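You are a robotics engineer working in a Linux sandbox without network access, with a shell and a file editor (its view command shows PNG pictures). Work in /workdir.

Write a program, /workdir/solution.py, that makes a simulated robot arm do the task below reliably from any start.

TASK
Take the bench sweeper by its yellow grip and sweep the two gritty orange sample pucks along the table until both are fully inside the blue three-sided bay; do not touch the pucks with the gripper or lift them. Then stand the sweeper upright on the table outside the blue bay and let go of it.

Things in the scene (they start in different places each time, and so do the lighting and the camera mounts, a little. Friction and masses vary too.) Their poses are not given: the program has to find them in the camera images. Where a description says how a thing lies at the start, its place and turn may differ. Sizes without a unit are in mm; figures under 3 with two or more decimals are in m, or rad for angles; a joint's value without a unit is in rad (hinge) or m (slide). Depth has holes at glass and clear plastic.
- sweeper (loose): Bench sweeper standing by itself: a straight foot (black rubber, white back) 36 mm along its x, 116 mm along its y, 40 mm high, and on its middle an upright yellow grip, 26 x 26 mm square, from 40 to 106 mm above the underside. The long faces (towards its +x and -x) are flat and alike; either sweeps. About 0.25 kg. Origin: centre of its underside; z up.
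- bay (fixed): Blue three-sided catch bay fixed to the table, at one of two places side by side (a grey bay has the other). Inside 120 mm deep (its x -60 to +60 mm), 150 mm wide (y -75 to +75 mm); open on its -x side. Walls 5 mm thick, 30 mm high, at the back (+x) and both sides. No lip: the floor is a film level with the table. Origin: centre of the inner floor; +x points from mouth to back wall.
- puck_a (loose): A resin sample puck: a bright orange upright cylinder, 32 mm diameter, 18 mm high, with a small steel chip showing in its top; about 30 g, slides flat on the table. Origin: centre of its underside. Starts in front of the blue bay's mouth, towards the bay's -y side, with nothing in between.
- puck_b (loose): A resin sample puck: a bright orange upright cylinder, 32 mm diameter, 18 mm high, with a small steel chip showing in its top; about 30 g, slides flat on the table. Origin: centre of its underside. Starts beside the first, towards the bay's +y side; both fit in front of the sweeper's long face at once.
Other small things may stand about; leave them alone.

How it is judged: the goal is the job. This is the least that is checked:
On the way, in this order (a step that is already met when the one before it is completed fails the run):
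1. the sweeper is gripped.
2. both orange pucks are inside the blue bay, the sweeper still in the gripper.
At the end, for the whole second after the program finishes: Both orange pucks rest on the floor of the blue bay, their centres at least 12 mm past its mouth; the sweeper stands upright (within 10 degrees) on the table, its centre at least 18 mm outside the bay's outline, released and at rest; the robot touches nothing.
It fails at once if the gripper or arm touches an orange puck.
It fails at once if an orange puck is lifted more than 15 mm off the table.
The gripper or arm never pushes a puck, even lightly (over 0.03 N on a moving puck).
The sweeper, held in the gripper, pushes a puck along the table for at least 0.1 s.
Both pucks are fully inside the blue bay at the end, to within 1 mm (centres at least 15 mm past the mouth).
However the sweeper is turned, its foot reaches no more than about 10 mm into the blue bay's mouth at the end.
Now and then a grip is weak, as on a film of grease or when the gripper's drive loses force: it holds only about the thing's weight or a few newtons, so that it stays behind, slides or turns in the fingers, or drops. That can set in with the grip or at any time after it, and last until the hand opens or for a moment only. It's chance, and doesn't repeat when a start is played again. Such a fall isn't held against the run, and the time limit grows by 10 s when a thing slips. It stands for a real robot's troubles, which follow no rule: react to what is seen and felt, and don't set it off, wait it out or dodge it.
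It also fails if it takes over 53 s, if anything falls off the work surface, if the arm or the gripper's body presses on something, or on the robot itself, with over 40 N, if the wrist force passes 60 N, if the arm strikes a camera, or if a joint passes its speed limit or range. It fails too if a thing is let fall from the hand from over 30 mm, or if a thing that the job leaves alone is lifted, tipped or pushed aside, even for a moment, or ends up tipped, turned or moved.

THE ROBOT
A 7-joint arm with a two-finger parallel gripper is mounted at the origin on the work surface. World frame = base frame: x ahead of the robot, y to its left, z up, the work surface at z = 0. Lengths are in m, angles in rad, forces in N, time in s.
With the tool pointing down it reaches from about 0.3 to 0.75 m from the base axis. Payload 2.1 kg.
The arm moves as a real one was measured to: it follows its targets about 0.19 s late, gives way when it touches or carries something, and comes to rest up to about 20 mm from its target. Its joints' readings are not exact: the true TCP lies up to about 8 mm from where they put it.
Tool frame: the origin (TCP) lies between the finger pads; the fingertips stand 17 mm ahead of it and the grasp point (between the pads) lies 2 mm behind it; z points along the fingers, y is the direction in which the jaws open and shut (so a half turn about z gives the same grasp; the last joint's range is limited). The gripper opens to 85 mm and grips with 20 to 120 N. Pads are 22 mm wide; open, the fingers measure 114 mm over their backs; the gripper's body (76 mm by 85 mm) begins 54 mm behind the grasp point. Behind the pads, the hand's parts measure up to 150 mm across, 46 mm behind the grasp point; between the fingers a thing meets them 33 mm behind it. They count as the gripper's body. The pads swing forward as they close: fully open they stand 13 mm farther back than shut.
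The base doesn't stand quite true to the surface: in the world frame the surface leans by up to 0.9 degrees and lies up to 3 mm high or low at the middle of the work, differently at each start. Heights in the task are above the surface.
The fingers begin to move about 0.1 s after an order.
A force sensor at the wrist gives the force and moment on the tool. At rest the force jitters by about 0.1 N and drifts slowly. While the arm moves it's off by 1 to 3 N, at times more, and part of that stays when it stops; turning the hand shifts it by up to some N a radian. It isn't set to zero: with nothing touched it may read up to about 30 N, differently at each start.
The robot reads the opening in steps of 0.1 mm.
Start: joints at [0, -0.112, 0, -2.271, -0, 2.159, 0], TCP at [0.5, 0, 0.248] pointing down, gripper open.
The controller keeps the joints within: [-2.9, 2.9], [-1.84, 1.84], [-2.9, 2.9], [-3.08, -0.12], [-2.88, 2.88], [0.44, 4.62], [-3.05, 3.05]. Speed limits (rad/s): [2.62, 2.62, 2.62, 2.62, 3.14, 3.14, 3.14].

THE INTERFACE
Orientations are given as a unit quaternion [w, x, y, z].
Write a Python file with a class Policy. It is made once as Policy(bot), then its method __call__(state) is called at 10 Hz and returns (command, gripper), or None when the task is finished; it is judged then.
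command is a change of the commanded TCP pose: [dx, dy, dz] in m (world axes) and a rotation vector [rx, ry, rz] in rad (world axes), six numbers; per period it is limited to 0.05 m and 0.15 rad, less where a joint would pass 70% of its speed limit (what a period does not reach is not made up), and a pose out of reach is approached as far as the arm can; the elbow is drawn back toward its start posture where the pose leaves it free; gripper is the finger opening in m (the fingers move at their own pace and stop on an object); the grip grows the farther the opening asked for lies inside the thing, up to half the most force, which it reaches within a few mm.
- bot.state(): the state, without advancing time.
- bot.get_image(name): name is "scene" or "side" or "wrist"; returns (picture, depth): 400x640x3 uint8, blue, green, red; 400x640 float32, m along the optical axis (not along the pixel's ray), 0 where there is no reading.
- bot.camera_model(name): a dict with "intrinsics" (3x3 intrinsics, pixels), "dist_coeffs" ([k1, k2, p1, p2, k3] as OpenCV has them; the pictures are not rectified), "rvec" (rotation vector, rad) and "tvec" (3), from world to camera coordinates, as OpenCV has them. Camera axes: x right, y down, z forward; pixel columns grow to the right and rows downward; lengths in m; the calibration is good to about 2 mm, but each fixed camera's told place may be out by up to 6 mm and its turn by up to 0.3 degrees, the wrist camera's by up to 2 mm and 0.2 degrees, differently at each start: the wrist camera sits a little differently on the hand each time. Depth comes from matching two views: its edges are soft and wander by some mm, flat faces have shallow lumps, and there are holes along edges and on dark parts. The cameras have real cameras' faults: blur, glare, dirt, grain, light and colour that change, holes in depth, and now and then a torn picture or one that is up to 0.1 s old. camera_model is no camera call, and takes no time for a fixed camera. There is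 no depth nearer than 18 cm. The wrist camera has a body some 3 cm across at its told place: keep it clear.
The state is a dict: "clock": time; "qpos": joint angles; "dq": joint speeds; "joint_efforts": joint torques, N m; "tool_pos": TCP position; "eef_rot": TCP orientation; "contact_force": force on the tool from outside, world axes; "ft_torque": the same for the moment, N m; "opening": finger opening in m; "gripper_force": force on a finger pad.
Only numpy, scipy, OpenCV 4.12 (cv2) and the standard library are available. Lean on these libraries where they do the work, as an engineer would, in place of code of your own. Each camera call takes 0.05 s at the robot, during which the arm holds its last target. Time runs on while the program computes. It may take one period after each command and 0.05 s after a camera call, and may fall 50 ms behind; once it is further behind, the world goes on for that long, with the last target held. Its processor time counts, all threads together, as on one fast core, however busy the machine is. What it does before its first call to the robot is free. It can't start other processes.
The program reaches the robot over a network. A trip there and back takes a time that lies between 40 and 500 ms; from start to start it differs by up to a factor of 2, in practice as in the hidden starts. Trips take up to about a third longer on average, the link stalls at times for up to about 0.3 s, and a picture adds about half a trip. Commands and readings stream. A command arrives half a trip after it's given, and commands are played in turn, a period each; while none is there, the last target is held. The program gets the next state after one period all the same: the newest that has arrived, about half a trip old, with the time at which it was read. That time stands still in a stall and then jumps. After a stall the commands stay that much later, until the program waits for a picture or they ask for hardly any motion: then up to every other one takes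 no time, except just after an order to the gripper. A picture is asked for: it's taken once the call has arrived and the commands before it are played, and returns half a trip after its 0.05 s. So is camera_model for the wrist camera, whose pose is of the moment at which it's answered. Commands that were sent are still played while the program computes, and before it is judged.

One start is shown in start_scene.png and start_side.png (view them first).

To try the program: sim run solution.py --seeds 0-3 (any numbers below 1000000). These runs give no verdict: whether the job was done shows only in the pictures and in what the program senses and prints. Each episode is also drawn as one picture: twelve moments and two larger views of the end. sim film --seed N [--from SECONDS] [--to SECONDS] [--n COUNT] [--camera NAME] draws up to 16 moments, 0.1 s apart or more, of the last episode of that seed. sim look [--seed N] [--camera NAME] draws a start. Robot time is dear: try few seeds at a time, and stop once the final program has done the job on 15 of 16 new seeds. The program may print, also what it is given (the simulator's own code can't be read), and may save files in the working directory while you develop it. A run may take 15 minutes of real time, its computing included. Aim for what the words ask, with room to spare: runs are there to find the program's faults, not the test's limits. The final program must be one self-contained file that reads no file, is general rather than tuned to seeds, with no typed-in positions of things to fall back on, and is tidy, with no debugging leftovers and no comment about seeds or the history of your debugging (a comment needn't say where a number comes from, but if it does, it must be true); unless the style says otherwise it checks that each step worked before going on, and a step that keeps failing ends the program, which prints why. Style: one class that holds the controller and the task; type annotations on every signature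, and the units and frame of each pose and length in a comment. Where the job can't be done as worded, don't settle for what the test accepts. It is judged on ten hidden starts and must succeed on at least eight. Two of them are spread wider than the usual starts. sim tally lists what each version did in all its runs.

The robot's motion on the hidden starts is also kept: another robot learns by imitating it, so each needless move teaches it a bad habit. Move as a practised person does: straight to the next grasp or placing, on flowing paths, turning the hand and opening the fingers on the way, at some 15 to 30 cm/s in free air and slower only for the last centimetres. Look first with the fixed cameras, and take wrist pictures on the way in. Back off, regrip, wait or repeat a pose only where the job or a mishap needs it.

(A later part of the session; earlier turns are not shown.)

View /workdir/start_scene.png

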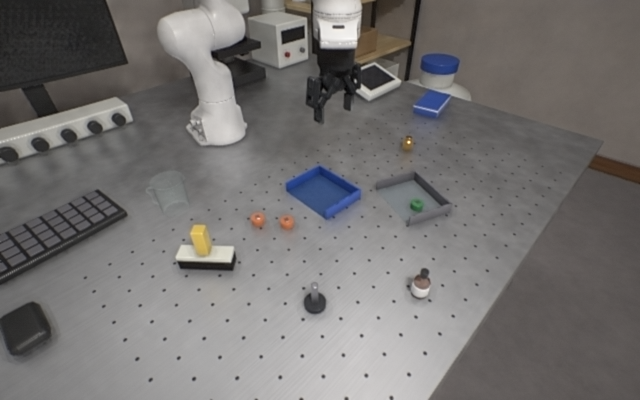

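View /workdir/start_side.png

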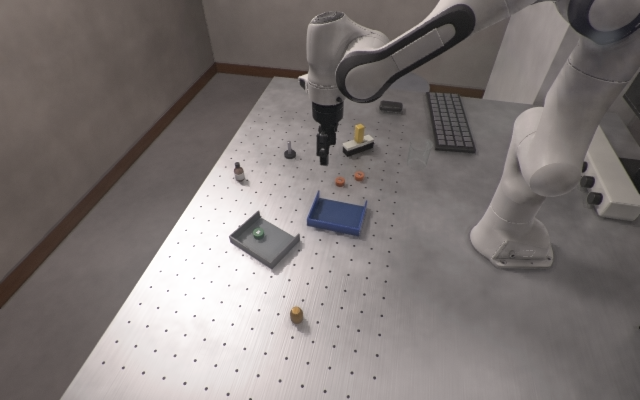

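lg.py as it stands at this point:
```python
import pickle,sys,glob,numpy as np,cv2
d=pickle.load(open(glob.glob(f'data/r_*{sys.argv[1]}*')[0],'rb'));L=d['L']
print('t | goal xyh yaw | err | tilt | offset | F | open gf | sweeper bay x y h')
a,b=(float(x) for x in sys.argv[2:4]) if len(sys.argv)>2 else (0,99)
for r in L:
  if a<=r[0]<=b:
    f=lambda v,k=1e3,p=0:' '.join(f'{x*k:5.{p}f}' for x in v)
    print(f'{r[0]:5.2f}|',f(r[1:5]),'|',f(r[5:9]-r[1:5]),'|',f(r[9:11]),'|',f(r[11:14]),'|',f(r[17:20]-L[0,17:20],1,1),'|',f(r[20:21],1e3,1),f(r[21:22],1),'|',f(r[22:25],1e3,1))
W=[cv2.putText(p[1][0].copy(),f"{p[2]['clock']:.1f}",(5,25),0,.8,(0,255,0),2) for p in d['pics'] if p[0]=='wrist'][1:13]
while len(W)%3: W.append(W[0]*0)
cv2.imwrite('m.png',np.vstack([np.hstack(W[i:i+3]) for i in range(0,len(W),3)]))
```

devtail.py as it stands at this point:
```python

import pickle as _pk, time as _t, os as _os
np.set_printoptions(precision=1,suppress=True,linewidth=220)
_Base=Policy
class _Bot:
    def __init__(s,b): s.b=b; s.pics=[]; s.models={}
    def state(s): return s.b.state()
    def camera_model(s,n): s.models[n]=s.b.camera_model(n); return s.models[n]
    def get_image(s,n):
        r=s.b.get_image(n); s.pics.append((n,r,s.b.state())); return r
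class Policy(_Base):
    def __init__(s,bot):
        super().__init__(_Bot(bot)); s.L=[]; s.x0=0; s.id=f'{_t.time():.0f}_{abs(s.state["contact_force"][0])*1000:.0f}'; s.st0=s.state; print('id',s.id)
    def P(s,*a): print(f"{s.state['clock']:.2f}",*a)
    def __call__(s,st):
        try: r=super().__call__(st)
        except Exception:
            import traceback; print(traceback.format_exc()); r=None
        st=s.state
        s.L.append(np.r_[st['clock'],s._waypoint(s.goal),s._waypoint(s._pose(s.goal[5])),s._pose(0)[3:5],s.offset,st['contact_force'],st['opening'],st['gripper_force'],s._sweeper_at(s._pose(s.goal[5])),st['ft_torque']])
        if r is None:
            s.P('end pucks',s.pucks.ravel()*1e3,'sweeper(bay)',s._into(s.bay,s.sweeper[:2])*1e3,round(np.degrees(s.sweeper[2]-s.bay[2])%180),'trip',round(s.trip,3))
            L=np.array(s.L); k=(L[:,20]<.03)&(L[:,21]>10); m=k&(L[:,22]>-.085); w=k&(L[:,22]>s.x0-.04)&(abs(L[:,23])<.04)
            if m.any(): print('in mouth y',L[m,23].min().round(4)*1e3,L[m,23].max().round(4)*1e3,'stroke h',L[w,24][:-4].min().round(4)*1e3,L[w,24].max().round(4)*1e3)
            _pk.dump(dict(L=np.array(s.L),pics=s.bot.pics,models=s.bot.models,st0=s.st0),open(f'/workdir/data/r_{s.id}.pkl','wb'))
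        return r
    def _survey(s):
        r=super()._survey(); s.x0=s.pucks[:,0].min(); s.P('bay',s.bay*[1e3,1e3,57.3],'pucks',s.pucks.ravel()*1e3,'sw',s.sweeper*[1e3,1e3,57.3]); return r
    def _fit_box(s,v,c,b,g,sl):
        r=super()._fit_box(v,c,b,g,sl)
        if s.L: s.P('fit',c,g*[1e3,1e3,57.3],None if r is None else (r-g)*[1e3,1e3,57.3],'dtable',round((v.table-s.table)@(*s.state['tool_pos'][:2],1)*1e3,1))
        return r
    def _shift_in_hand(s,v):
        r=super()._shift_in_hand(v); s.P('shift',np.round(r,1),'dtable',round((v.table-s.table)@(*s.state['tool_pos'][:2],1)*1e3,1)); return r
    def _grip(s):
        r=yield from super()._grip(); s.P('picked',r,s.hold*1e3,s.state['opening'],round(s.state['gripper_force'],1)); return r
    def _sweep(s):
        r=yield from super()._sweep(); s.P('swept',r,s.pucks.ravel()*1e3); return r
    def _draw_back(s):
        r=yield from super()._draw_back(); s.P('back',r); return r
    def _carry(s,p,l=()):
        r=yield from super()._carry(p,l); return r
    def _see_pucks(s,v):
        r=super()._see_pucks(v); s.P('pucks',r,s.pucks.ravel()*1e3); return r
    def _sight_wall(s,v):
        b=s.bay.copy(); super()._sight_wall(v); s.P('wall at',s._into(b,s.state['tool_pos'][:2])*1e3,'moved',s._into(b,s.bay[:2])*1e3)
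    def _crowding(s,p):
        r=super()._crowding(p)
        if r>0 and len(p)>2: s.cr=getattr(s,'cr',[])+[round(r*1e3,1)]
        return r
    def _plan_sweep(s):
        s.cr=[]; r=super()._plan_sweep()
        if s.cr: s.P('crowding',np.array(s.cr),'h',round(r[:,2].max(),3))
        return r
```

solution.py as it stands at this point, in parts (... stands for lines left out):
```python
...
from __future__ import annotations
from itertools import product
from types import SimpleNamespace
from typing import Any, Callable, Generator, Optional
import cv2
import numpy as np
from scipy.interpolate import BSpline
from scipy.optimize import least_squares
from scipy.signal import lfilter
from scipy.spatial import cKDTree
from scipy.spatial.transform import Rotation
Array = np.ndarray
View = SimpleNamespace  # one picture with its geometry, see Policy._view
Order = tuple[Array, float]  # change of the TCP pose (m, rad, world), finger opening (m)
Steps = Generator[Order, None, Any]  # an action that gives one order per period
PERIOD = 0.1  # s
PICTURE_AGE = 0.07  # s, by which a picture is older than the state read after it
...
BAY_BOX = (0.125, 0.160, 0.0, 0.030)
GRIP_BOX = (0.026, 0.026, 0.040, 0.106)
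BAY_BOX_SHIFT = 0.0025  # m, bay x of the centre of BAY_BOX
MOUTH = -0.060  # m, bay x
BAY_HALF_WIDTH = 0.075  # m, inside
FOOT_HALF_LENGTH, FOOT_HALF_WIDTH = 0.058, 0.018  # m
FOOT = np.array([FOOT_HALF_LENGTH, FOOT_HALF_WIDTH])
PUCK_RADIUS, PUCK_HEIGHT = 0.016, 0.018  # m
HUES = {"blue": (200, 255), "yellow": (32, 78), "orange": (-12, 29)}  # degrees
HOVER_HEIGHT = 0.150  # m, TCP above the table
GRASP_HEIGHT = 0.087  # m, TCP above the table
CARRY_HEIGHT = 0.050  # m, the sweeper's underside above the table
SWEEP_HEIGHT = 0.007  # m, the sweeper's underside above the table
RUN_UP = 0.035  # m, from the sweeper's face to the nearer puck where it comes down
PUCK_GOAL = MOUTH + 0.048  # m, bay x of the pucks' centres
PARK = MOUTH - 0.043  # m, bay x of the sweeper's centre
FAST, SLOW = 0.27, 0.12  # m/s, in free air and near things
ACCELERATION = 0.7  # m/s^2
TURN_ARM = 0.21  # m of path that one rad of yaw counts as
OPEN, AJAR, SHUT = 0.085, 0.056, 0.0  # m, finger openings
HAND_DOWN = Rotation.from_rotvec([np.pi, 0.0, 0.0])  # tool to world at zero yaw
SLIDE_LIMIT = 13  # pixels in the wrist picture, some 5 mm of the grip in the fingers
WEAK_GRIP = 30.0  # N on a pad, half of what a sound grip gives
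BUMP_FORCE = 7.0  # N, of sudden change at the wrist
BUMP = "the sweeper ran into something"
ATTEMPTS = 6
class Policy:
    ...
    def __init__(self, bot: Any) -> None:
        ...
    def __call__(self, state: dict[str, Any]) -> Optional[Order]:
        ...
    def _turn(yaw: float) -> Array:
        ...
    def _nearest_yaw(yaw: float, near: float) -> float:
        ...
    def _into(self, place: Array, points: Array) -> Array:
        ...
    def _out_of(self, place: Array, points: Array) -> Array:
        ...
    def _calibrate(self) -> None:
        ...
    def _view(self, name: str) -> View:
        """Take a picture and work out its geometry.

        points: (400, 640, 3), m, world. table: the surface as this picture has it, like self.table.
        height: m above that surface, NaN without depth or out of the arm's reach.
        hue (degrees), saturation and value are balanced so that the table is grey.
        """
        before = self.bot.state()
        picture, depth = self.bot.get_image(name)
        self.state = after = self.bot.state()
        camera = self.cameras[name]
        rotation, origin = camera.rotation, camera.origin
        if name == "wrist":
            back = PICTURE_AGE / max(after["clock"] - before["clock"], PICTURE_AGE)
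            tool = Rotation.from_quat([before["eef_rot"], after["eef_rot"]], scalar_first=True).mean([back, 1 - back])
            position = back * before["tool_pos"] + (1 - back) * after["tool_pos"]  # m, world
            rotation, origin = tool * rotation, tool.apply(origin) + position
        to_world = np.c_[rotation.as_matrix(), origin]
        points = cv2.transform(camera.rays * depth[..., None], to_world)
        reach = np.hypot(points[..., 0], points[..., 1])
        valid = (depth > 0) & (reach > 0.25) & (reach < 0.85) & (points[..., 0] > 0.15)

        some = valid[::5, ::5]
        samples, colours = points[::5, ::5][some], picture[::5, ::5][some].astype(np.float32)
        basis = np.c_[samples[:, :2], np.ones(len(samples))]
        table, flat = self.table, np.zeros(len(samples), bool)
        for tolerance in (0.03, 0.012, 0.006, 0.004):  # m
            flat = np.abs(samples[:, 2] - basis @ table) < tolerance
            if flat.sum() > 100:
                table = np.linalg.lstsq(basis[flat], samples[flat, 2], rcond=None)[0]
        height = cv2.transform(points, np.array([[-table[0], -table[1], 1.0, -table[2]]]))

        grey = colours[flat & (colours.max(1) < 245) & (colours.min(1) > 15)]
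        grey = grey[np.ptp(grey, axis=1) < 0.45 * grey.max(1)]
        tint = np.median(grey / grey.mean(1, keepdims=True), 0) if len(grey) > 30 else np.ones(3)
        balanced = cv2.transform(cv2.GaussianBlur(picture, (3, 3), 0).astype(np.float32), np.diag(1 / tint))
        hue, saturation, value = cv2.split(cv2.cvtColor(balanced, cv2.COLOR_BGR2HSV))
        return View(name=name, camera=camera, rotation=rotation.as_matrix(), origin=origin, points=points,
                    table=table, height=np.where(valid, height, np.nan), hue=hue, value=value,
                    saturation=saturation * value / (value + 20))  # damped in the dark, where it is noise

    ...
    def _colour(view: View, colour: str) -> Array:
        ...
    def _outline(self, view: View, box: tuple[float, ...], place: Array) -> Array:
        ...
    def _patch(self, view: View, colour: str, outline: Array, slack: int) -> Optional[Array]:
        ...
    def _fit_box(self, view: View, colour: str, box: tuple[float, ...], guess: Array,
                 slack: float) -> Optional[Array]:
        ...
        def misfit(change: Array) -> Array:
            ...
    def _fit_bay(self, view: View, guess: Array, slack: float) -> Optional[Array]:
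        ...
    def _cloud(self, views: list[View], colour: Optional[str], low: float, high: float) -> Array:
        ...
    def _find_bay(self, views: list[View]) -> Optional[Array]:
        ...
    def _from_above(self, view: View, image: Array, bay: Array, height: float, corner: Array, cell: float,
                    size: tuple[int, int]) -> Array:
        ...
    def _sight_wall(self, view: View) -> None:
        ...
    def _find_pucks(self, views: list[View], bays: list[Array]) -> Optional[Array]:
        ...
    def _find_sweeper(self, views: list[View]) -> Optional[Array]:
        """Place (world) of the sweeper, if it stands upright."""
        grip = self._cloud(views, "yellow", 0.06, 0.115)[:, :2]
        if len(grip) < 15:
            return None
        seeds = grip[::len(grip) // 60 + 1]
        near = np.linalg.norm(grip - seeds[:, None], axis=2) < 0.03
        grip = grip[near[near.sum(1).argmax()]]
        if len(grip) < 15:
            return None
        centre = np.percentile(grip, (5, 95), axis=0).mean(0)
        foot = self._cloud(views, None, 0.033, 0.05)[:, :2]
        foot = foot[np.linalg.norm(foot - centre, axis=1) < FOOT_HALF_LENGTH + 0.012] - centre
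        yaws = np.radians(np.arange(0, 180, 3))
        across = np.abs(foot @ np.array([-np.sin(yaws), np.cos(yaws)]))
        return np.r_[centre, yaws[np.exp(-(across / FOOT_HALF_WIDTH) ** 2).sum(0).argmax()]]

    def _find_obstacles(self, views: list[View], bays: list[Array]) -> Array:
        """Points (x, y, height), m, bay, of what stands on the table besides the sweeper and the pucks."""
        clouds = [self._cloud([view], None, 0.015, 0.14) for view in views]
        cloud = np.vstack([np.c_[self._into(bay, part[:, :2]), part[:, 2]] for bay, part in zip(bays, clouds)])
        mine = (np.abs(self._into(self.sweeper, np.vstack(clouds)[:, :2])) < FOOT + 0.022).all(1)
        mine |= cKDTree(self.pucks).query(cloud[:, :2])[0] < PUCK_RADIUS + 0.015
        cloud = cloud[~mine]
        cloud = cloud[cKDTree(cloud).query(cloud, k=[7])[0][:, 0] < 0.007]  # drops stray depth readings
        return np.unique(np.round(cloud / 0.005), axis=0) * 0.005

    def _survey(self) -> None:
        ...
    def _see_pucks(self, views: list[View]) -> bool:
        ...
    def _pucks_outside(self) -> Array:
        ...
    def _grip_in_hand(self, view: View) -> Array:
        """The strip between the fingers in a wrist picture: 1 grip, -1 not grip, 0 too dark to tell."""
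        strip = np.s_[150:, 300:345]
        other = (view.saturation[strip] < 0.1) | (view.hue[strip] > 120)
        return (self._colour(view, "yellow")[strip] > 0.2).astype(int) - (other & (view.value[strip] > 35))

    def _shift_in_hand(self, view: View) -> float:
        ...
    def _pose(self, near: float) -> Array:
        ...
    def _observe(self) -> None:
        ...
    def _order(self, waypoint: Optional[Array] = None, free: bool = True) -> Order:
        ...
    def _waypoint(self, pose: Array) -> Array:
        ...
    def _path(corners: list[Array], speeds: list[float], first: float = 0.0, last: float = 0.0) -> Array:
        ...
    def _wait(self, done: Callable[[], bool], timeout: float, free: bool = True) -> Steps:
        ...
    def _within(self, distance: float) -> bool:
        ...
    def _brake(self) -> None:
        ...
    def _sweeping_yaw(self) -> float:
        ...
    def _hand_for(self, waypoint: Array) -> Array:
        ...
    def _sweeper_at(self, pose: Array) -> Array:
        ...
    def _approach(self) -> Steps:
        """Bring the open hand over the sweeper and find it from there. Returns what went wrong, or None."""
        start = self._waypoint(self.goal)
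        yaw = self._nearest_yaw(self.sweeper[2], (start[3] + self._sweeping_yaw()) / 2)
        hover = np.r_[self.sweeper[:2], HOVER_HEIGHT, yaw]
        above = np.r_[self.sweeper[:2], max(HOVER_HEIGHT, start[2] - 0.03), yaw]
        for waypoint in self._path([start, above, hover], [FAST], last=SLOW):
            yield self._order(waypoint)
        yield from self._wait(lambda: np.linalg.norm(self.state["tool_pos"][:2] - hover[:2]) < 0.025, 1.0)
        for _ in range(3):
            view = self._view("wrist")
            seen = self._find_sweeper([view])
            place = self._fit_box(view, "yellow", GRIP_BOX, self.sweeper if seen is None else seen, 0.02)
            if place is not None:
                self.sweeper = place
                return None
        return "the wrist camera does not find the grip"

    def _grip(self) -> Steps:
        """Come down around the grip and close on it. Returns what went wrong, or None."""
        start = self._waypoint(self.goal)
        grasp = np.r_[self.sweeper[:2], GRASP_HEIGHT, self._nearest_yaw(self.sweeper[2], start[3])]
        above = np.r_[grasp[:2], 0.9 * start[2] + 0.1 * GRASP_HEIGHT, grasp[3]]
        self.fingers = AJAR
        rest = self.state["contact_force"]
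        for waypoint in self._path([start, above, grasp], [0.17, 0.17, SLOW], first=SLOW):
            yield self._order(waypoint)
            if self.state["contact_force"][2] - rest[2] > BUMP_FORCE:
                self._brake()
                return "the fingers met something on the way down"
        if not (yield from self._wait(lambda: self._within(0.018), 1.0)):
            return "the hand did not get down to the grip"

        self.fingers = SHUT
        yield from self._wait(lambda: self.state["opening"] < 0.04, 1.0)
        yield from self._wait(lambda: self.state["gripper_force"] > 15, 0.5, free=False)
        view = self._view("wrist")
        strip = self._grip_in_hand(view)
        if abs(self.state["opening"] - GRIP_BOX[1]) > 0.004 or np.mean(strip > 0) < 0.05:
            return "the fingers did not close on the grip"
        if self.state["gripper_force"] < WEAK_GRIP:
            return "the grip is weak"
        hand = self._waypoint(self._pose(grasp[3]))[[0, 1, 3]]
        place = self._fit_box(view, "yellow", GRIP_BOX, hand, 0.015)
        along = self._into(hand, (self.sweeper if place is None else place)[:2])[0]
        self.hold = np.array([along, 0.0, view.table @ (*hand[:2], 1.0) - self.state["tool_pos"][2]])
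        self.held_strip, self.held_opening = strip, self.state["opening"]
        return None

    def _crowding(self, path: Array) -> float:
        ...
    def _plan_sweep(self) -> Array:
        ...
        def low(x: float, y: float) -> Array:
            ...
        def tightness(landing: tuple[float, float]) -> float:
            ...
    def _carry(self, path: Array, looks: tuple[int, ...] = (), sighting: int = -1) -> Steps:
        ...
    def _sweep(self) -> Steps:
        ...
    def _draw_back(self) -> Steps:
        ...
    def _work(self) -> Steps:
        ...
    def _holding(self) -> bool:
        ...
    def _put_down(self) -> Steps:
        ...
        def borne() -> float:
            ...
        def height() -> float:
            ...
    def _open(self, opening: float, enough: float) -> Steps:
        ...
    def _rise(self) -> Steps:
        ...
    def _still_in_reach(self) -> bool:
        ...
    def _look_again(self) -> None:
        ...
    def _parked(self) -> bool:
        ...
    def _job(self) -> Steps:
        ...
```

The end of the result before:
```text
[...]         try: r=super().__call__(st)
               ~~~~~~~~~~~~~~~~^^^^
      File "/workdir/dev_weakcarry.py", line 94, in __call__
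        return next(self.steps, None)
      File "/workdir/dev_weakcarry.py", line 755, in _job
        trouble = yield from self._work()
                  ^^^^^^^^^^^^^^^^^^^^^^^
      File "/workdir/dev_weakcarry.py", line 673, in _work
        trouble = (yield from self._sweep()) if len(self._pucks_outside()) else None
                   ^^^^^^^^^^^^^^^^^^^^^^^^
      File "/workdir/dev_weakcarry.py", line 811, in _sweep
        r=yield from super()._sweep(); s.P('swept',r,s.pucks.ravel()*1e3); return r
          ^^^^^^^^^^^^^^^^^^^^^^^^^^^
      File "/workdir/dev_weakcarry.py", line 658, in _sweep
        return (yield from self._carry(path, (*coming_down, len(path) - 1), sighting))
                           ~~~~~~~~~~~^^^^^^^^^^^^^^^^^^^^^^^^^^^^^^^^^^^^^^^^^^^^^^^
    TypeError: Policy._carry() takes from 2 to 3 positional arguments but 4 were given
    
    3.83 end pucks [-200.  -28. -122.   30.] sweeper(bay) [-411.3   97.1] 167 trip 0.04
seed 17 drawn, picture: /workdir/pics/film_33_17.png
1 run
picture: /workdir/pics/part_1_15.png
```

```bash
cd /workdir; python3 - <<'E'
t=open('devtail.py').read()
t=t.replace("""    def _carry(s,p,l=()):
        r=yield from super()._carry(p,l); return r
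""","").replace("pics=s.bot.pics,","pics=s.bot.pics[:24],")
open('devtail.py','w').write(t)
E
ls -la data | grep 258_1634; rm data/r_*258_1634*; (cat solution.py devtail.py; echo ATTEMPTS=1) > dev.py;  sim run dev.py --seeds 15-15 | head -8; cat > off7.py <<'E'
import pickle,glob,time,numpy as np,cv2,solution as S,sys
exec(open('off2.py').read().split("U=np")[0])
d=pickle.load(open(sorted(glob.glob('data/r_*_1634*'))[-1],'rb'));b=Bot(d);p=S.Policy(b);p._calibrate();p._survey();T=[]
for k in range(2):
    im=d['pics'][b.i][1][0].copy();v=p._view('wrist');g=p._find_sweeper([v]);o=p._outline(v,S.GRIP_BOX,g)
    cv2.polylines(im,[o.astype('i4')],True,(0,255,0));h=p._patch(v,'yellow',o,40);cv2.polylines(im,[h.astype('i4')],True,(0,0,255))
    T.append(np.hstack([im,cv2.cvtColor((p._colour(v,'yellow')*255).astype('u1'),8),cv2.applyColorMap(np.nan_to_num(v.height*2000+20).clip(0,255).astype('u1'),cv2.COLORMAP_TURBO)]))
cv2.imwrite('m.png',np.vstack(T))
E
python3 off7.py
```

View /workdir/m.png

```text
-rw-r--r-- 1 agent agent 67108864 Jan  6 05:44 r_1799214258_1634.pkl
seed 15: ran (4.38 s, 0.12 s of it while the program computed)
  peaks (forces smoothed over 0.04 s; joint_speed as a share of its limit): {'wrist_N': 1.21, 'joint_speed': 0.16}
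  printed:
    id 1799214338_1634
    0.39 bay [561.3 221.1  84.3] pucks [-126.   18. -124.  -20.] sw [ 469.7 -263.   138. ]
    2.23 fit yellow [ 467.6 -263.5  138. ] None dtable -0.4
    2.35 fit yellow [ 467.7 -265.3  138. ] None dtable -0.3
    2.48 fit yellow [ 464.3 -264.9  135. ] None dtable -0.3
```

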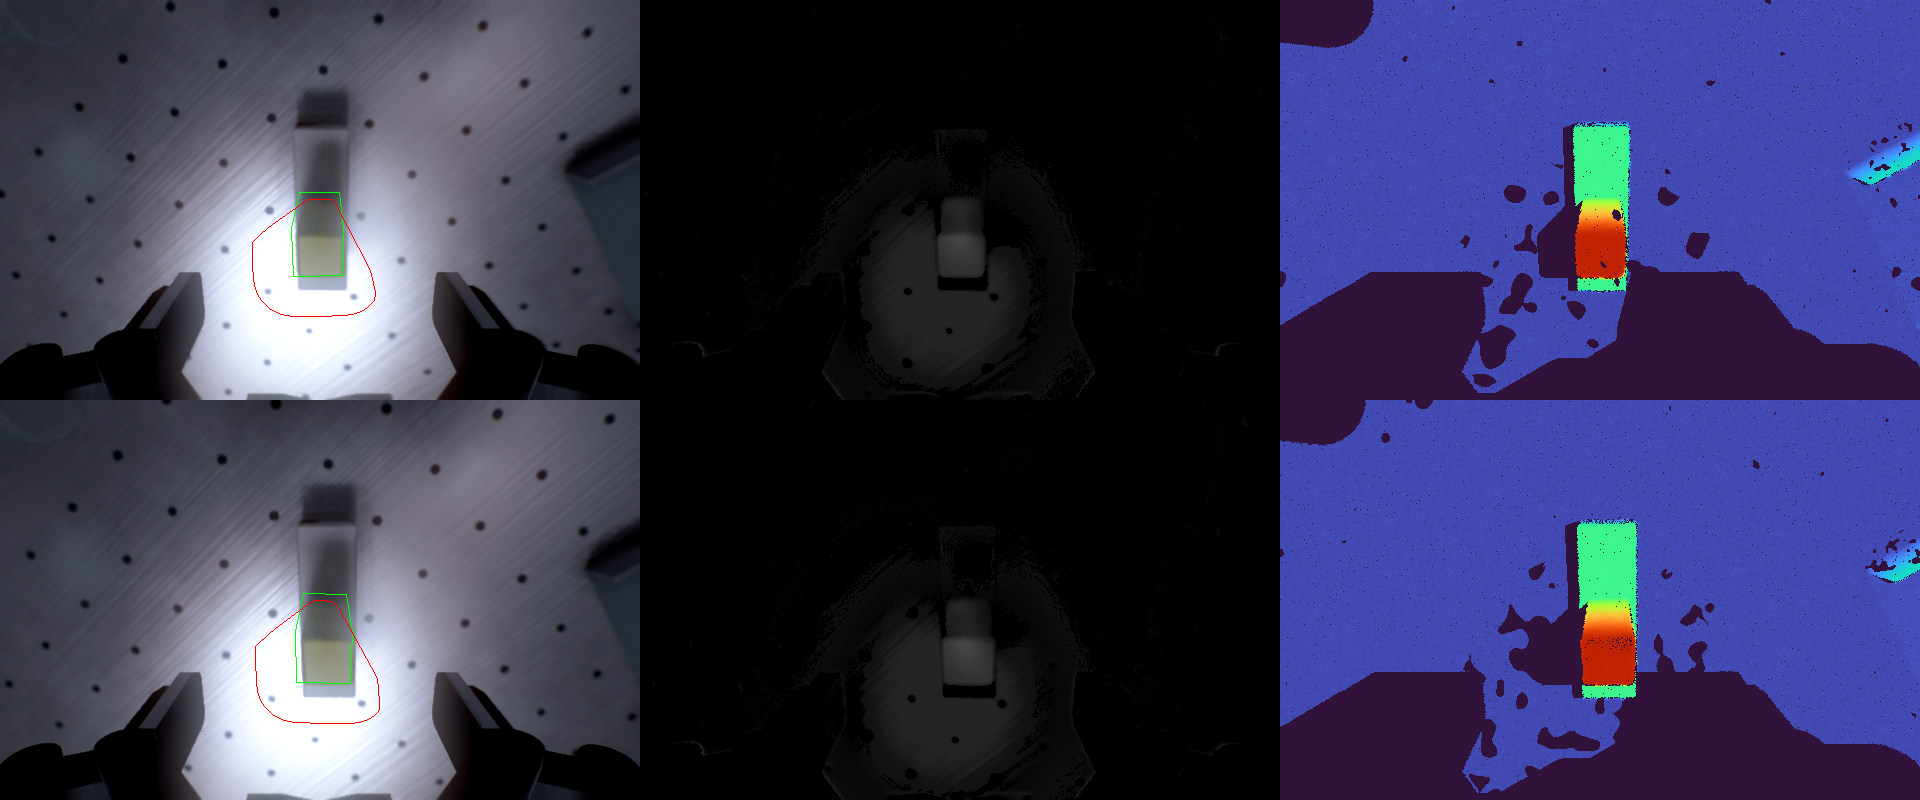

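```bash
cd /workdir; python3 - <<'E'
s=open('solution.py').read()
def rep(a,b):
    global s
    assert s.count(a)==1,a
    s=s.replace(a,b)
def between(a,b,new):
    global s
    i=s.index(a);j=s.index(b,i);s=s[:i]+new+s[j:]
rep("        hue, saturation, value = cv2.split(","        balanced = np.minimum(balanced, np.float32(255 / tint.max()))  # glare stays white\n        hue, saturation, value = cv2.split(")
rep("""        if len(grip) < 15:
            return None
        seeds = grip[::len(grip) // 60 + 1]
        near = np.linalg.norm(grip - seeds[:, None], axis=2) < 0.03
""","""        if len(grip) < 15:  # glare can wash the colour out
            grip = self._cloud(views, None, 0.085, 0.112)[:, :2]
        if len(grip) < 15:
            return None
        near = np.linalg.norm(grip - grip[::len(grip) // 60 + 1, None], axis=2) < 0.03
""")
rep("    def _find_obstacles(",'''    def _measure_sweeper(self, view: View) -> Optional[Array]:
        """Place (world) of the sweeper in a wrist picture from above: by its foot's depth, else by its grip."""
        rough = self._find_sweeper([view])
        if rough is None or np.linalg.norm(rough[:2] - self.sweeper[:2]) > 0.04:
            rough = self.sweeper
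        foot = view.points[(view.height > 0.034) & (view.height < 0.046)][:, :2]
        foot = foot[(np.abs(self._into(rough, foot)) < FOOT + 0.015).all(1)]
        if len(foot) > 500:
            axis = np.linalg.eigh(np.cov(foot.T))[1][:, 1]
            away = self._into(rough, view.origin[:2])[0] > 0  # yaw is to point away from the camera
            frame = np.r_[rough[:2], self._nearest_yaw(np.arctan2(axis[1], axis[0]), rough[2] + np.pi * away)]
            inner = self._into(frame, foot)
            low, high = np.percentile(inner, (1, 99), axis=0)
            if (np.abs(high - low - 2 * FOOT) < (0.01, 0.007)).all():
                return np.r_[self._out_of(frame, (low + high) / 2), frame[2]]
        return self._fit_box(view, "yellow", GRIP_BOX, rough, 0.02)

    def _find_obstacles(''')
rep("""            away = self._into(rough, view.origin[:2])[0] > 0  # yaw is to point away from the camera
            frame = np.r_[rough[:2], self._nearest_yaw(np.arctan2(axis[1], axis[0]), rough[2] + np.pi * away)]
            inner = self._into(frame, foot)
            low, high = np.percentile(inner, (1, 99), axis=0)
""","""            frame = np.r_[rough[:2], np.arctan2(axis[1], axis[0])]
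            low, high = np.percentile(self._into(frame, foot), (1, 99), axis=0)
""")
rep("""            view = self._view("wrist")
            seen = self._find_sweeper([view])
            place = self._fit_box(view, "yellow", GRIP_BOX, self.sweeper if seen is None else seen, 0.02)
""","""            place = self._measure_sweeper(self._view("wrist"))
""")
rep("does not find the grip","does not find the sweeper")
rep("""        strip = self._grip_in_hand(view)
        if abs(self.state["opening"] - GRIP_BOX[1]) > 0.004 or np.mean(strip > 0) < 0.05:""","""        if abs(self.state["opening"] - GRIP_BOX[1]) > 0.004:""")
rep("""        place = self._fit_box(view, "yellow", GRIP_BOX, hand, 0.015)
        along = self._into(hand, (self.sweeper if place is None else place)[:2])[0]
""","""        along = self._into(hand, self.sweeper[:2])[0]  # m; across, the jaws centre it
""")
rep("self.held_opening = strip,","self.held_opening = self._grip_in_hand(view),")
rep("view.saturation[strip] < 0.1)","view.saturation[strip] < 0.07)")
open('solution.py','w').write(s)
E
cat > off8.py <<'E'
import pickle,glob,time,numpy as np,cv2,solution as S,sys
exec(open('off2.py').read().split("U=np")[0]);U=np.array([1e3,1e3,57.3])
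for f in sorted(glob.glob('data/r_*')):
    d=pickle.load(open(f,'rb'));b=Bot(d);p=S.Policy(b);p._calibrate();p._survey()
    st=d['pics'][b.i][2];L=d['L'];r=L[L[:,0]<st['clock']-.05][-1]
    b.st=dict(st,clock=r[0],tool_pos=np.r_[r[5:7],r[7]+p.table@(*r[5:7],1)]);v=p._view('wrist')
    o=p._fit_box;p._fit_box=lambda *a:None
    m=p._measure_sweeper(v);c=o(v,'yellow',S.GRIP_BOX,p._find_sweeper([v]),.02)
    out=[];ref=None
    while b.i<len(d['pics']):
        n,_,st=d['pics'][b.i];b.st=st;v=p._view(n)
        if n!='wrist':continue
        if st['opening']>.03: ref=None
        elif ref is None: ref=p.held_strip=p._grip_in_hand(v);out.append('|')
        else: out.append(round(float(p._shift_in_hand(v)),1))
    print(f[-12:],None if m is None else m*U,None if c is None or m is None else np.r_[p._into(c,m[:2]),p._nearest_yaw(m[2],c[2])-c[2]]*U,out)
E
python3 off8.py
```

```text
3851.479.pkl [ 545.4 -217.5   49.8] [2.1 1.1 0.3] ['|', 0.0, 0.0, 0.0]
3851.520.pkl [ 505.5 -224.1 -163.4] [-1.9  0.4  0.4] ['|', 0.0, 0.0, 0.0]
3851.550.pkl [ 443. -188. -159.] [-0.7  0.  -1.4] ['|', 0.1, 0.5, 0.3]
3870.044.pkl [ 442.5 -300.    60.8] [-0.1  0.3  0.1] ['|', 0.3, 0.3, 0.3]
3870.615.pkl [ 453.6 -145.1  121.8] [ 1.   0.1 -1.1] ['|', 1.1, 1.3, 1.5]
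936_2395.pkl [ 553.7 -317.6 -152.5] [-0.2 -0.3 -0.9] ['|', '|', 0.0, 0.0, 0.0]
961_5576.pkl [ 576.6 -237.8  122.5] [ 0.6 -0.1  0.7] ['|', 21.1, '|', 0.2, 0.0]
984_2916.pkl [ 669.7 -200.1 -159. ] [-0.8  0.8  3.1] ['|', 0.0, '|', '|', 0.0, 0.0]
012_1791.pkl [ 464.3 -226.   100. ] [ 0.3 -0.4 -0.9] ['|', 0.4, 0.2, '|', 0.4]
032_4606.pkl [ 605.  -336.8   64.6] [-0.2  0.5  0.4] ['|', 1.0, 0.6, 0.5]
286_2916.pkl [ 669.8 -200.1 -159.1] [-0.8  0.7  2.6] ['|']
296_4088.pkl [ 390.1 -168.9   74.7] [-0.5  0.5  1.5] ['|']
308_9346.pkl [ 395.3 -333.    77. ] [-0.3  0.2  0.1] ['|']
338_1634.pkl [ 469.4 -261.1  139.7] [1.2 0.  0.9] []
```

```bash
cd /workdir; cat solution.py devtail.py > dev.py; sim run dev.py --seeds 15-15;  sim run dev.py --seeds 12-12; i=16; for m in bay weakcarry; do (cat solution.py devtail.py; echo "MODE='$m'"; cat inj.py) > dev_$m.py; echo == $m; sim run dev_$m.py --seeds $i | grep -v "fit yellow"; i=$((i+1)); done; sim film --seed 15 --from 4.5 --to 9 --n 12 --camera wrist
```

```text
seed 15: ran (12.18 s, 0.12 s of it while the program computed)
  peaks (forces smoothed over 0.04 s; joint_speed as a share of its limit): {'wrist_N': 5.08, 'joint_speed': 0.17}
  printed:
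    id 1799214394_1634
    0.39 bay [561.3 221.1  84.3] pucks [-126.   18. -124.  -20.] sw [ 469.7 -263.   138. ]
    3.47 picked None [ -3.6   0.  -81.8] 0.025326 59.0
    3.47 crowding [40.2 41.9] h 0.055
    5.69 shift 2.1 dtable -0.4
    7.13 wall at [-146.6    9.2] moved [0. 0.]
    7.13 shift 1.3 dtable 0.3
    8.26 shift 1.5 dtable 0.9
    8.26 swept None [-126.   18. -124.  -20.]
    9.10 pucks True [-10.  10. -10. -30.]
    9.10 back None
    10.86 fit blue [561.5 223.6  84.3] [0.3 0.9 0.3] dtable -0.2
    10.86 pucks True [-12.  10. -14. -28.]
    Both pucks are in the bay and the sweeper stands outside it.
    10.86 end pucks [-12.  10. -14. -28.] sweeper(bay) [-109.8   -0.6] 89 trip 0.04
    in mouth y -8.9 0.3 stroke h 2.2 10.0
seed 15 drawn, picture: /workdir/pics/film_35_15.png
1 run
seed 12: ran (10.45 s, 0.12 s of it while the program computed)
  peaks (forces smoothed over 0.04 s; joint_speed as a share of its limit): {'wrist_N': 11.42, 'joint_speed': 0.32}
  printed:
    id 1799214413_2916
    0.36 bay [690.4 103.3  85.4] pucks [-136.  -32. -186.   24.] sw [ 674.3 -198.5   18. ]
    3.22 picked None [ -3.2   0.  -82.6] 0.025326 61.2
    4.13 shift 0.0 dtable -1.7
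    5.45 wall at [-146.1   -3. ] moved [-0.  1.]
    5.45 shift 0.0 dtable 0.3
    6.47 shift 0.1 dtable 0.8
    6.47 swept None [-136.  -32. -186.   24.]
    7.29 pucks True [-14. -32. -12.  20.]
    7.29 back None
    9.13 fit blue [689.6 105.9  85.4] [-0.1 -8.5  0.8] dtable -0.3
    9.13 pucks True [-10. -32.  -8.  22.]
    Both pucks are in the bay and the sweeper stands outside it.
    9.13 end pucks [-10. -32.  -8.  22.] sweeper(bay) [-97.6   0.8] 88 trip 0.04
    in mouth y -0.4 3.2 stroke h 3.3 11.5
seed 12 drawn, picture: /workdir/pics/film_36_12.png
1 run
== bay
seed 16: ran (15.81 s, 0.21 s of it while the program computed)
  peaks (forces smoothed over 0.04 s; joint_speed as a share of its limit): {'wrist_N': 9.77, 'joint_speed': 0.39}
  printed:
    id 1799214432_4088
    0.37 bay [649.7 126.6  88.6] pucks [-146.   32. -138.  -30.] sw [ 391.7 -166.6   69. ]
    3.43 picked None [  0.4   0.  -84.7] 0.025326 63.5
    5.44 shift 1.0 dtable -0.2
    6.46 shift 1.2 dtable 0.3
    7.15 swept the sweeper ran into something [-146.   32. -138.  -30.]
    Mishap: the sweeper ran into something.
    9.00 fit blue [623.8 129.7  88.6] [27.7 -1.2 -0.1] dtable -0.1
    9.00 pucks True [-40. -58. -42.   2.]
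    10.53 picked None [  0.5   0.  -85.9] 0.02546 59.0
    11.85 shift 0.0 dtable 0.5
    11.85 swept None [-40. -58. -42.   2.]
    12.68 pucks True [-14.   4. -16. -52.]
    12.68 back None
    14.42 fit blue [623.8 129.7  88.6] [27.3 -1.7  0. ] dtable -0.2
    14.42 pucks True [-20.  22. -20. -42.]
    Both pucks are in the bay and the sweeper stands outside it.
    14.42 end pucks [-20.  22. -20. -42.] sweeper(bay) [-102.1   -2. ] 88 trip 0.04
    in mouth y -9.4 0.1 stroke h 0.6 8.3
seed 16 drawn, picture: /workdir/pics/film_37_16.png
1 run
== weakcarry
seed 17: ran (15.72 s, 0.17 s of it while the program computed)
  peaks (forces smoothed over 0.04 s; joint_speed as a share of its limit): {'wrist_N': 12.08, 'joint_speed': 0.4}
  printed:
    id 1799214458_9346
    0.37 bay [501.2  74.6  88.8] pucks [-200.  -28. -122.   30.] sw [ 398.6 -330.7   75. ]
    3.82 picked None [  1.7   0.  -82.7] 0.025326 59.4
    4.62 INJECT weakcarry [-391.7   75.8   48.2 -426.9]
    4.72 swept the grip went weak [-200.  -28. -122.   30.]
    Mishap: the grip went weak.
    6.70 pucks True [-202.  -28. -126.   30.]
    7.52 picked None [  0.2   0.  -86.2] 0.025326 61.4
    9.03 shift 0.4 dtable -1.1
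    10.55 wall at [-147.1   -0.4] moved [0. 0.]
    10.55 shift 0.6 dtable -0.7
    11.57 shift 0.4 dtable -0.5
    11.57 swept None [-202.  -28. -126.   30.]
    12.40 pucks True [-18. -24. -18.  32.]
    12.40 back None
    14.34 fit blue [501.2  77.1  88.8] [-0.2  0.2 -0. ] dtable -1.1
    14.34 pucks True [-18.  32. -20. -24.]
    Both pucks are in the bay and the sweeper stands outside it.
    14.34 end pucks [-18.  32. -20. -24.] sweeper(bay) [-111.5    2.3] 88 trip 0.04
    in mouth y -0.3 1.2 stroke h 3.3 8.3
seed 17 drawn, picture: /workdir/pics/film_38_17.png
1 run
picture: /workdir/pics/part_2_15.png
```

View /workdir/pics/part_2_15.png

```bash
cd /workdir; python3 lg.py 394_1634 4.5 9.2; python3 lg.py 432_4088 6.5 8
```

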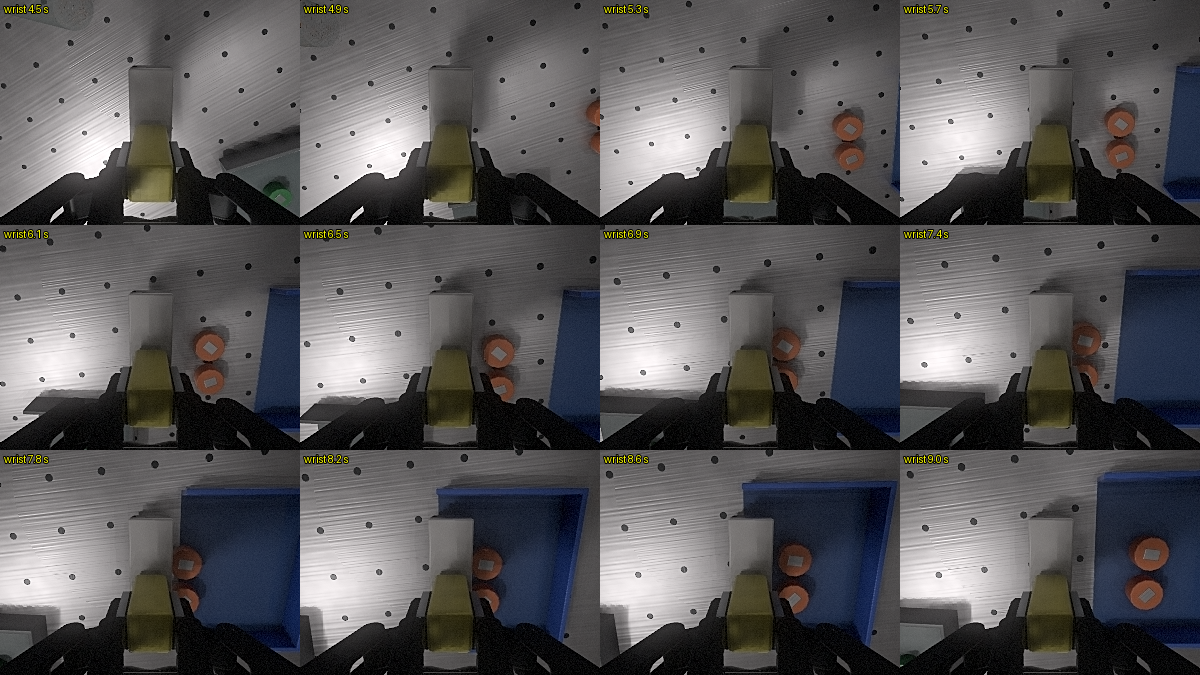

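```text
t | goal xyh yaw | err | tilt | offset | F | open gf | sweeper bay x y h
 4.57|   474   -77   130  -341 |   -10   -73     1  -136 |    15    -3 |    -9    -2     5 |   0.6  -0.7  -2.6 |  25.3    59 | -377.4  62.9  49.5
 4.67|   480   -58   129  -305 |   -17   -69     1  -126 |    16     5 |    -8    -2     6 |   0.8  -1.0  -2.4 |  25.3    59 | -354.5  66.8  47.9
 4.77|   487   -41   128  -272 |   -23   -64     1  -116 |    15    10 |    -7    -3     7 |   0.8  -0.3  -2.4 |  25.3    59 | -332.4  68.1  46.9
 4.87|   493   -25   127  -241 |   -26   -58     2  -106 |    12    12 |    -6    -3     7 |   1.7  -0.9  -2.3 |  25.3    59 | -311.1  67.0  46.6
 4.97|   499   -11   125  -215 |   -29   -52     3   -97 |     9    13 |    -4    -4     7 |   1.2  -0.9  -2.2 |  25.3    59 | -291.1  65.9  46.4
 5.07|   505     1   124  -190 |   -32   -46     4   -88 |     4    13 |    -2    -5     7 |   0.3  -0.4  -1.8 |  25.3    59 | -273.2  65.0  46.8
 5.17|   510    12   122  -169 |   -32   -42     8   -80 |    -0     8 |    -0    -6     6 |   0.8  -0.2  -1.7 |  25.3    59 | -257.6  62.3  48.4
 5.27|   514    22   121  -149 |   -31   -39    11   -72 |    -3     2 |     2    -7     5 |   0.5  -0.2  -1.8 |  25.3    59 | -244.1  57.5  49.7
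 5.37|   518    31   118  -132 |   -28   -37    13   -66 |    -4    -2 |     3    -8     3 |   0.5  -0.4  -1.1 |  25.3    59 | -232.6  51.9  49.7
 5.47|   521    38   116  -118 |   -25   -35    14   -61 |    -4    -3 |     4    -8     3 |   0.1   0.0  -1.4 |  25.3    59 | -222.6  46.3  48.0
 5.69|   524    44   112  -105 |   -14   -23    10   -37 |    -3     2 |     4    -8     3 |   0.5  -0.3  -2.2 |  25.3    59 | -204.1  35.2  39.8
 5.79|   526    48   106   -99 |   -12   -21    12   -34 |    -1     4 |     4    -8     3 |   0.6   0.6  -2.3 |  25.3    59 | -197.8  31.7  35.7
 5.89|   526    48    99   -99 |    -9   -18    15   -29 |    -0     6 |     5    -7     4 |   0.3  -0.4  -2.0 |  25.3    59 | -194.7  29.6  32.7
 5.99|   526    49    94   -99 |    -7   -17    19   -22 |    -1     5 |     5    -5     5 |   0.2  -0.1  -1.9 |  25.3    59 | -191.7  27.6  30.3
 6.09|   526    53    89   -99 |    -6   -17    20   -16 |    -1     3 |     6    -4     6 |   0.2   0.1  -1.8 |  25.3    59 | -187.8  26.0  27.2
 6.19|   527    58    89   -99 |    -5   -18    16   -12 |     0     1 |     6    -4     6 |   0.3  -0.1  -1.6 |  25.3    59 | -184.2  25.4  22.6
 6.29|   529    64    89   -99 |    -7   -20    10   -10 |     1     1 |     7    -4     6 |   0.1  -0.5  -1.4 |  25.3    59 | -180.9  25.4  17.3
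 6.39|   531    69    89   -99 |    -9   -22     6    -9 |     1     3 |     7    -4     6 |   0.2  -0.9  -2.5 |  25.3    59 | -177.2  25.4  12.6
 6.49|   534    75    89   -99 |   -11   -23     3    -7 |     1     4 |     7    -4     6 |  -0.1  -0.7  -2.5 |  25.3    59 | -172.2  24.9   9.9
 6.57|   537    82    89   -99 |   -13   -26     2    -6 |     1     4 |     8    -4     6 |  -0.3   0.0  -2.3 |  25.3    59 | -167.8  23.8   9.2
 6.57|   541    89    89   -99 |   -17   -33     2    -6 |     1     4 |     8    -4     6 |  -0.3   0.0  -2.3 |  25.3    59 | -167.8  23.8   9.2
 7.13|   545    97    89   -99 |    -7   -21     3    -3 |     2   -10 |     8    -2     5 |  -0.1  -0.8  -2.1 |  25.3    59 | -146.6  12.8   9.9
 7.23|   548   107    89   -99 |    -8   -25     3    -3 |     2   -14 |     7    -1     4 |   0.3  -0.4  -1.8 |  25.3    59 | -140.9  10.1  10.0
 7.33|   551   117    89   -99 |    -8   -31     3    -2 |     3   -16 |     7    -1     4 |  -0.1  -0.4  -2.1 |  25.3    59 | -136.0   8.4   9.6
 7.43|   554   128    89   -99 |    -8   -35     2    -2 |     4   -18 |     7    -0     3 |   0.3  -0.7  -1.9 |  25.3    59 | -129.6   6.1   9.2
 7.53|   556   139    89   -99 |    -6   -37     2    -2 |     4   -20 |     6    -0     3 |  -0.1  -0.3  -1.3 |  25.3    59 | -120.3   3.7   8.7
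 7.63|   557   150    89   -99 |    -6   -38     1    -1 |     5   -18 |     6    -0     3 |   0.0  -0.9  -1.9 |  25.3    59 | -109.0   2.3   7.9
 7.73|   559   162    89   -99 |    -5   -37     0    -1 |     5   -14 |     6     0     3 |  -0.0  -0.6  -2.3 |  25.3    59 | -97.0   1.3   7.4
 7.83|   560   172    89   -99 |    -4   -35    -0     0 |     4   -10 |     6     0     3 |   0.0  -0.5  -1.8 |  25.3    59 | -85.0   0.7   7.0
 7.93|   560   175    89   -99 |    -3   -27    -0     0 |     4    -7 |     6     0     3 |  -0.1  -0.8  -2.2 |  25.3    59 | -73.3   0.3   6.7
 8.03|   560   175    89   -99 |    -2   -16    -0     1 |     3    -4 |     6     0     3 |   0.2  -0.2  -1.6 |  25.3    59 | -61.8  -0.0   6.7
 8.26|   560   172    89   -99 |     1     5    -1     3 |     2    -2 |     5    -1     4 |   0.2   0.6  -1.6 |  25.3    59 | -44.2  -0.6   6.2
 8.36|   559   162    89   -99 |     3    16    -1     3 |     1    -1 |     5    -2     4 |   0.1   0.2  -1.9 |  25.3    59 | -43.3  -1.2   5.7
 8.46|   558   147    89   -99 |     5    29    -2     0 |    -0    -1 |     4    -2     4 |  -0.1  -0.0  -1.8 |  25.3    59 | -44.8  -2.0   5.3
 8.56|   556   131    89   -99 |     7    41    -2    -5 |    -2    -1 |     4    -2     5 |  -0.1   0.4  -1.9 |  25.3    59 | -48.4  -3.4   5.2
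 8.66|   555   122    89   -99 |    10    44    -2   -16 |    -7    -2 |     2    -2     5 |   0.1   0.7  -2.0 |  25.3    59 | -55.3  -6.0   4.8
 8.76|   555   118    89   -99 |    12    35    -3   -21 |   -13    -0 |     0    -2     6 |   0.3   0.5  -1.8 |  25.3    59 | -66.7  -8.9   3.6
 9.10|   555   118    86   -99 |     9    -4    -2   -15 |   -24    12 |     0    -2     6 |   0.4  -0.9  -1.8 |  25.3    59 | -105.8  -9.4   2.2
 9.20|   555   118    80   -99 |     7    -5     5   -14 |   -25    13 |     0    -2     6 |   0.0  -0.1  -2.0 |  25.3    59 | -106.7  -7.6   2.9
t | goal xyh yaw | err | tilt | offset | F | open gf | sweeper bay x y h
 6.56|   621    21    92   -24 |     1   -27    -0     4 |    11     8 |     6    -1     9 |  -0.7   1.0  -3.0 |  25.3    63 | -133.0  -1.6   6.6
 6.66|   621    33    92   -24 |     1   -33    -0     3 |    11     7 |     5    -0     9 |  -0.2  -0.3  -3.5 |  25.3    64 | -127.5  -1.8   6.8
 6.76|   621    44    92   -24 |     1   -39    -0    -0 |    11     6 |     5    -0     9 |  -0.3  -1.4  -3.5 |  25.3    63 | -121.8  -1.9   6.9
 6.86|   622    56    92   -24 |     1   -42     0    -2 |     8     5 |     5    -0     9 |  -0.2  -1.2  -3.4 |  25.3    63 | -112.9  -1.9   7.1
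 6.96|   622    68    92   -24 |     0   -41     0    -3 |     6     4 |     5    -0     9 |   0.2  -0.6  -2.5 |  25.3    63 | -100.7  -1.5   7.3
 7.06|   622    78    92   -24 |    -0   -38     1    -2 |     4     3 |     5    -0     9 |  -0.0  -0.1  -3.5 |  25.3    63 | -87.2  -0.6   7.5
 7.15|   622    59    89   -22 |    -0    -8     3     1 |    -1     2 |     5    -0     9 |   0.3  -9.8  -3.6 |  25.3    65 | -76.0   0.1   7.8
 7.26|   622    59    83   -22 |    -0    -6    10    11 |   -19    -1 |     5    -0     9 |  -1.1  -9.0  -0.4 |  25.3    64 | -74.4  -0.1   8.1
 7.36|   622    59    78   -22 |     0    -7    15    13 |   -23    -1 |     5    -0     9 |  -2.1  -4.2  -1.0 |  25.3    64 | -74.5  -0.2   8.1
 7.46|   622    59    76   -22 |     0    -7    17    13 |   -23    -1 |     5    -0     9 |  -0.7  -1.7  -1.7 |  25.3    64 | -75.0  -0.2   7.8
 7.56|   622    59    76   -22 |     0    -7    15    13 |   -23    -2 |     5    -0     9 |  -0.6  -2.6  -1.3 |  25.3    64 | -75.0  -0.4   6.4
 7.66|   622    59    85   -22 |     1    -7     3    13 |   -23    -2 |     5    -0     9 |  -0.5  -2.3  -1.6 |  25.3    64 | -75.0  -0.7   3.3
 7.76|   622    59    85   -22 |     1    -7     0    12 |   -23    -2 |     5    -0     9 |  -1.6  -1.6   1.5 |  25.3    64 | -75.2  -0.8   0.9
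 7.86|   622    59    85   -22 |     1    -7     1    12 |   -22    -3 |     5    -0     9 |  -0.4  -1.0  -0.2 |  32.4     0 | -75.0  -1.0   1.0
 7.96|   622    59    88   -22 |     2    -6    -1    10 |   -20    -6 |     4     2     8 |  -0.1   0.0   0.1 |  47.3     0 | -74.2  -2.1   2.0
```

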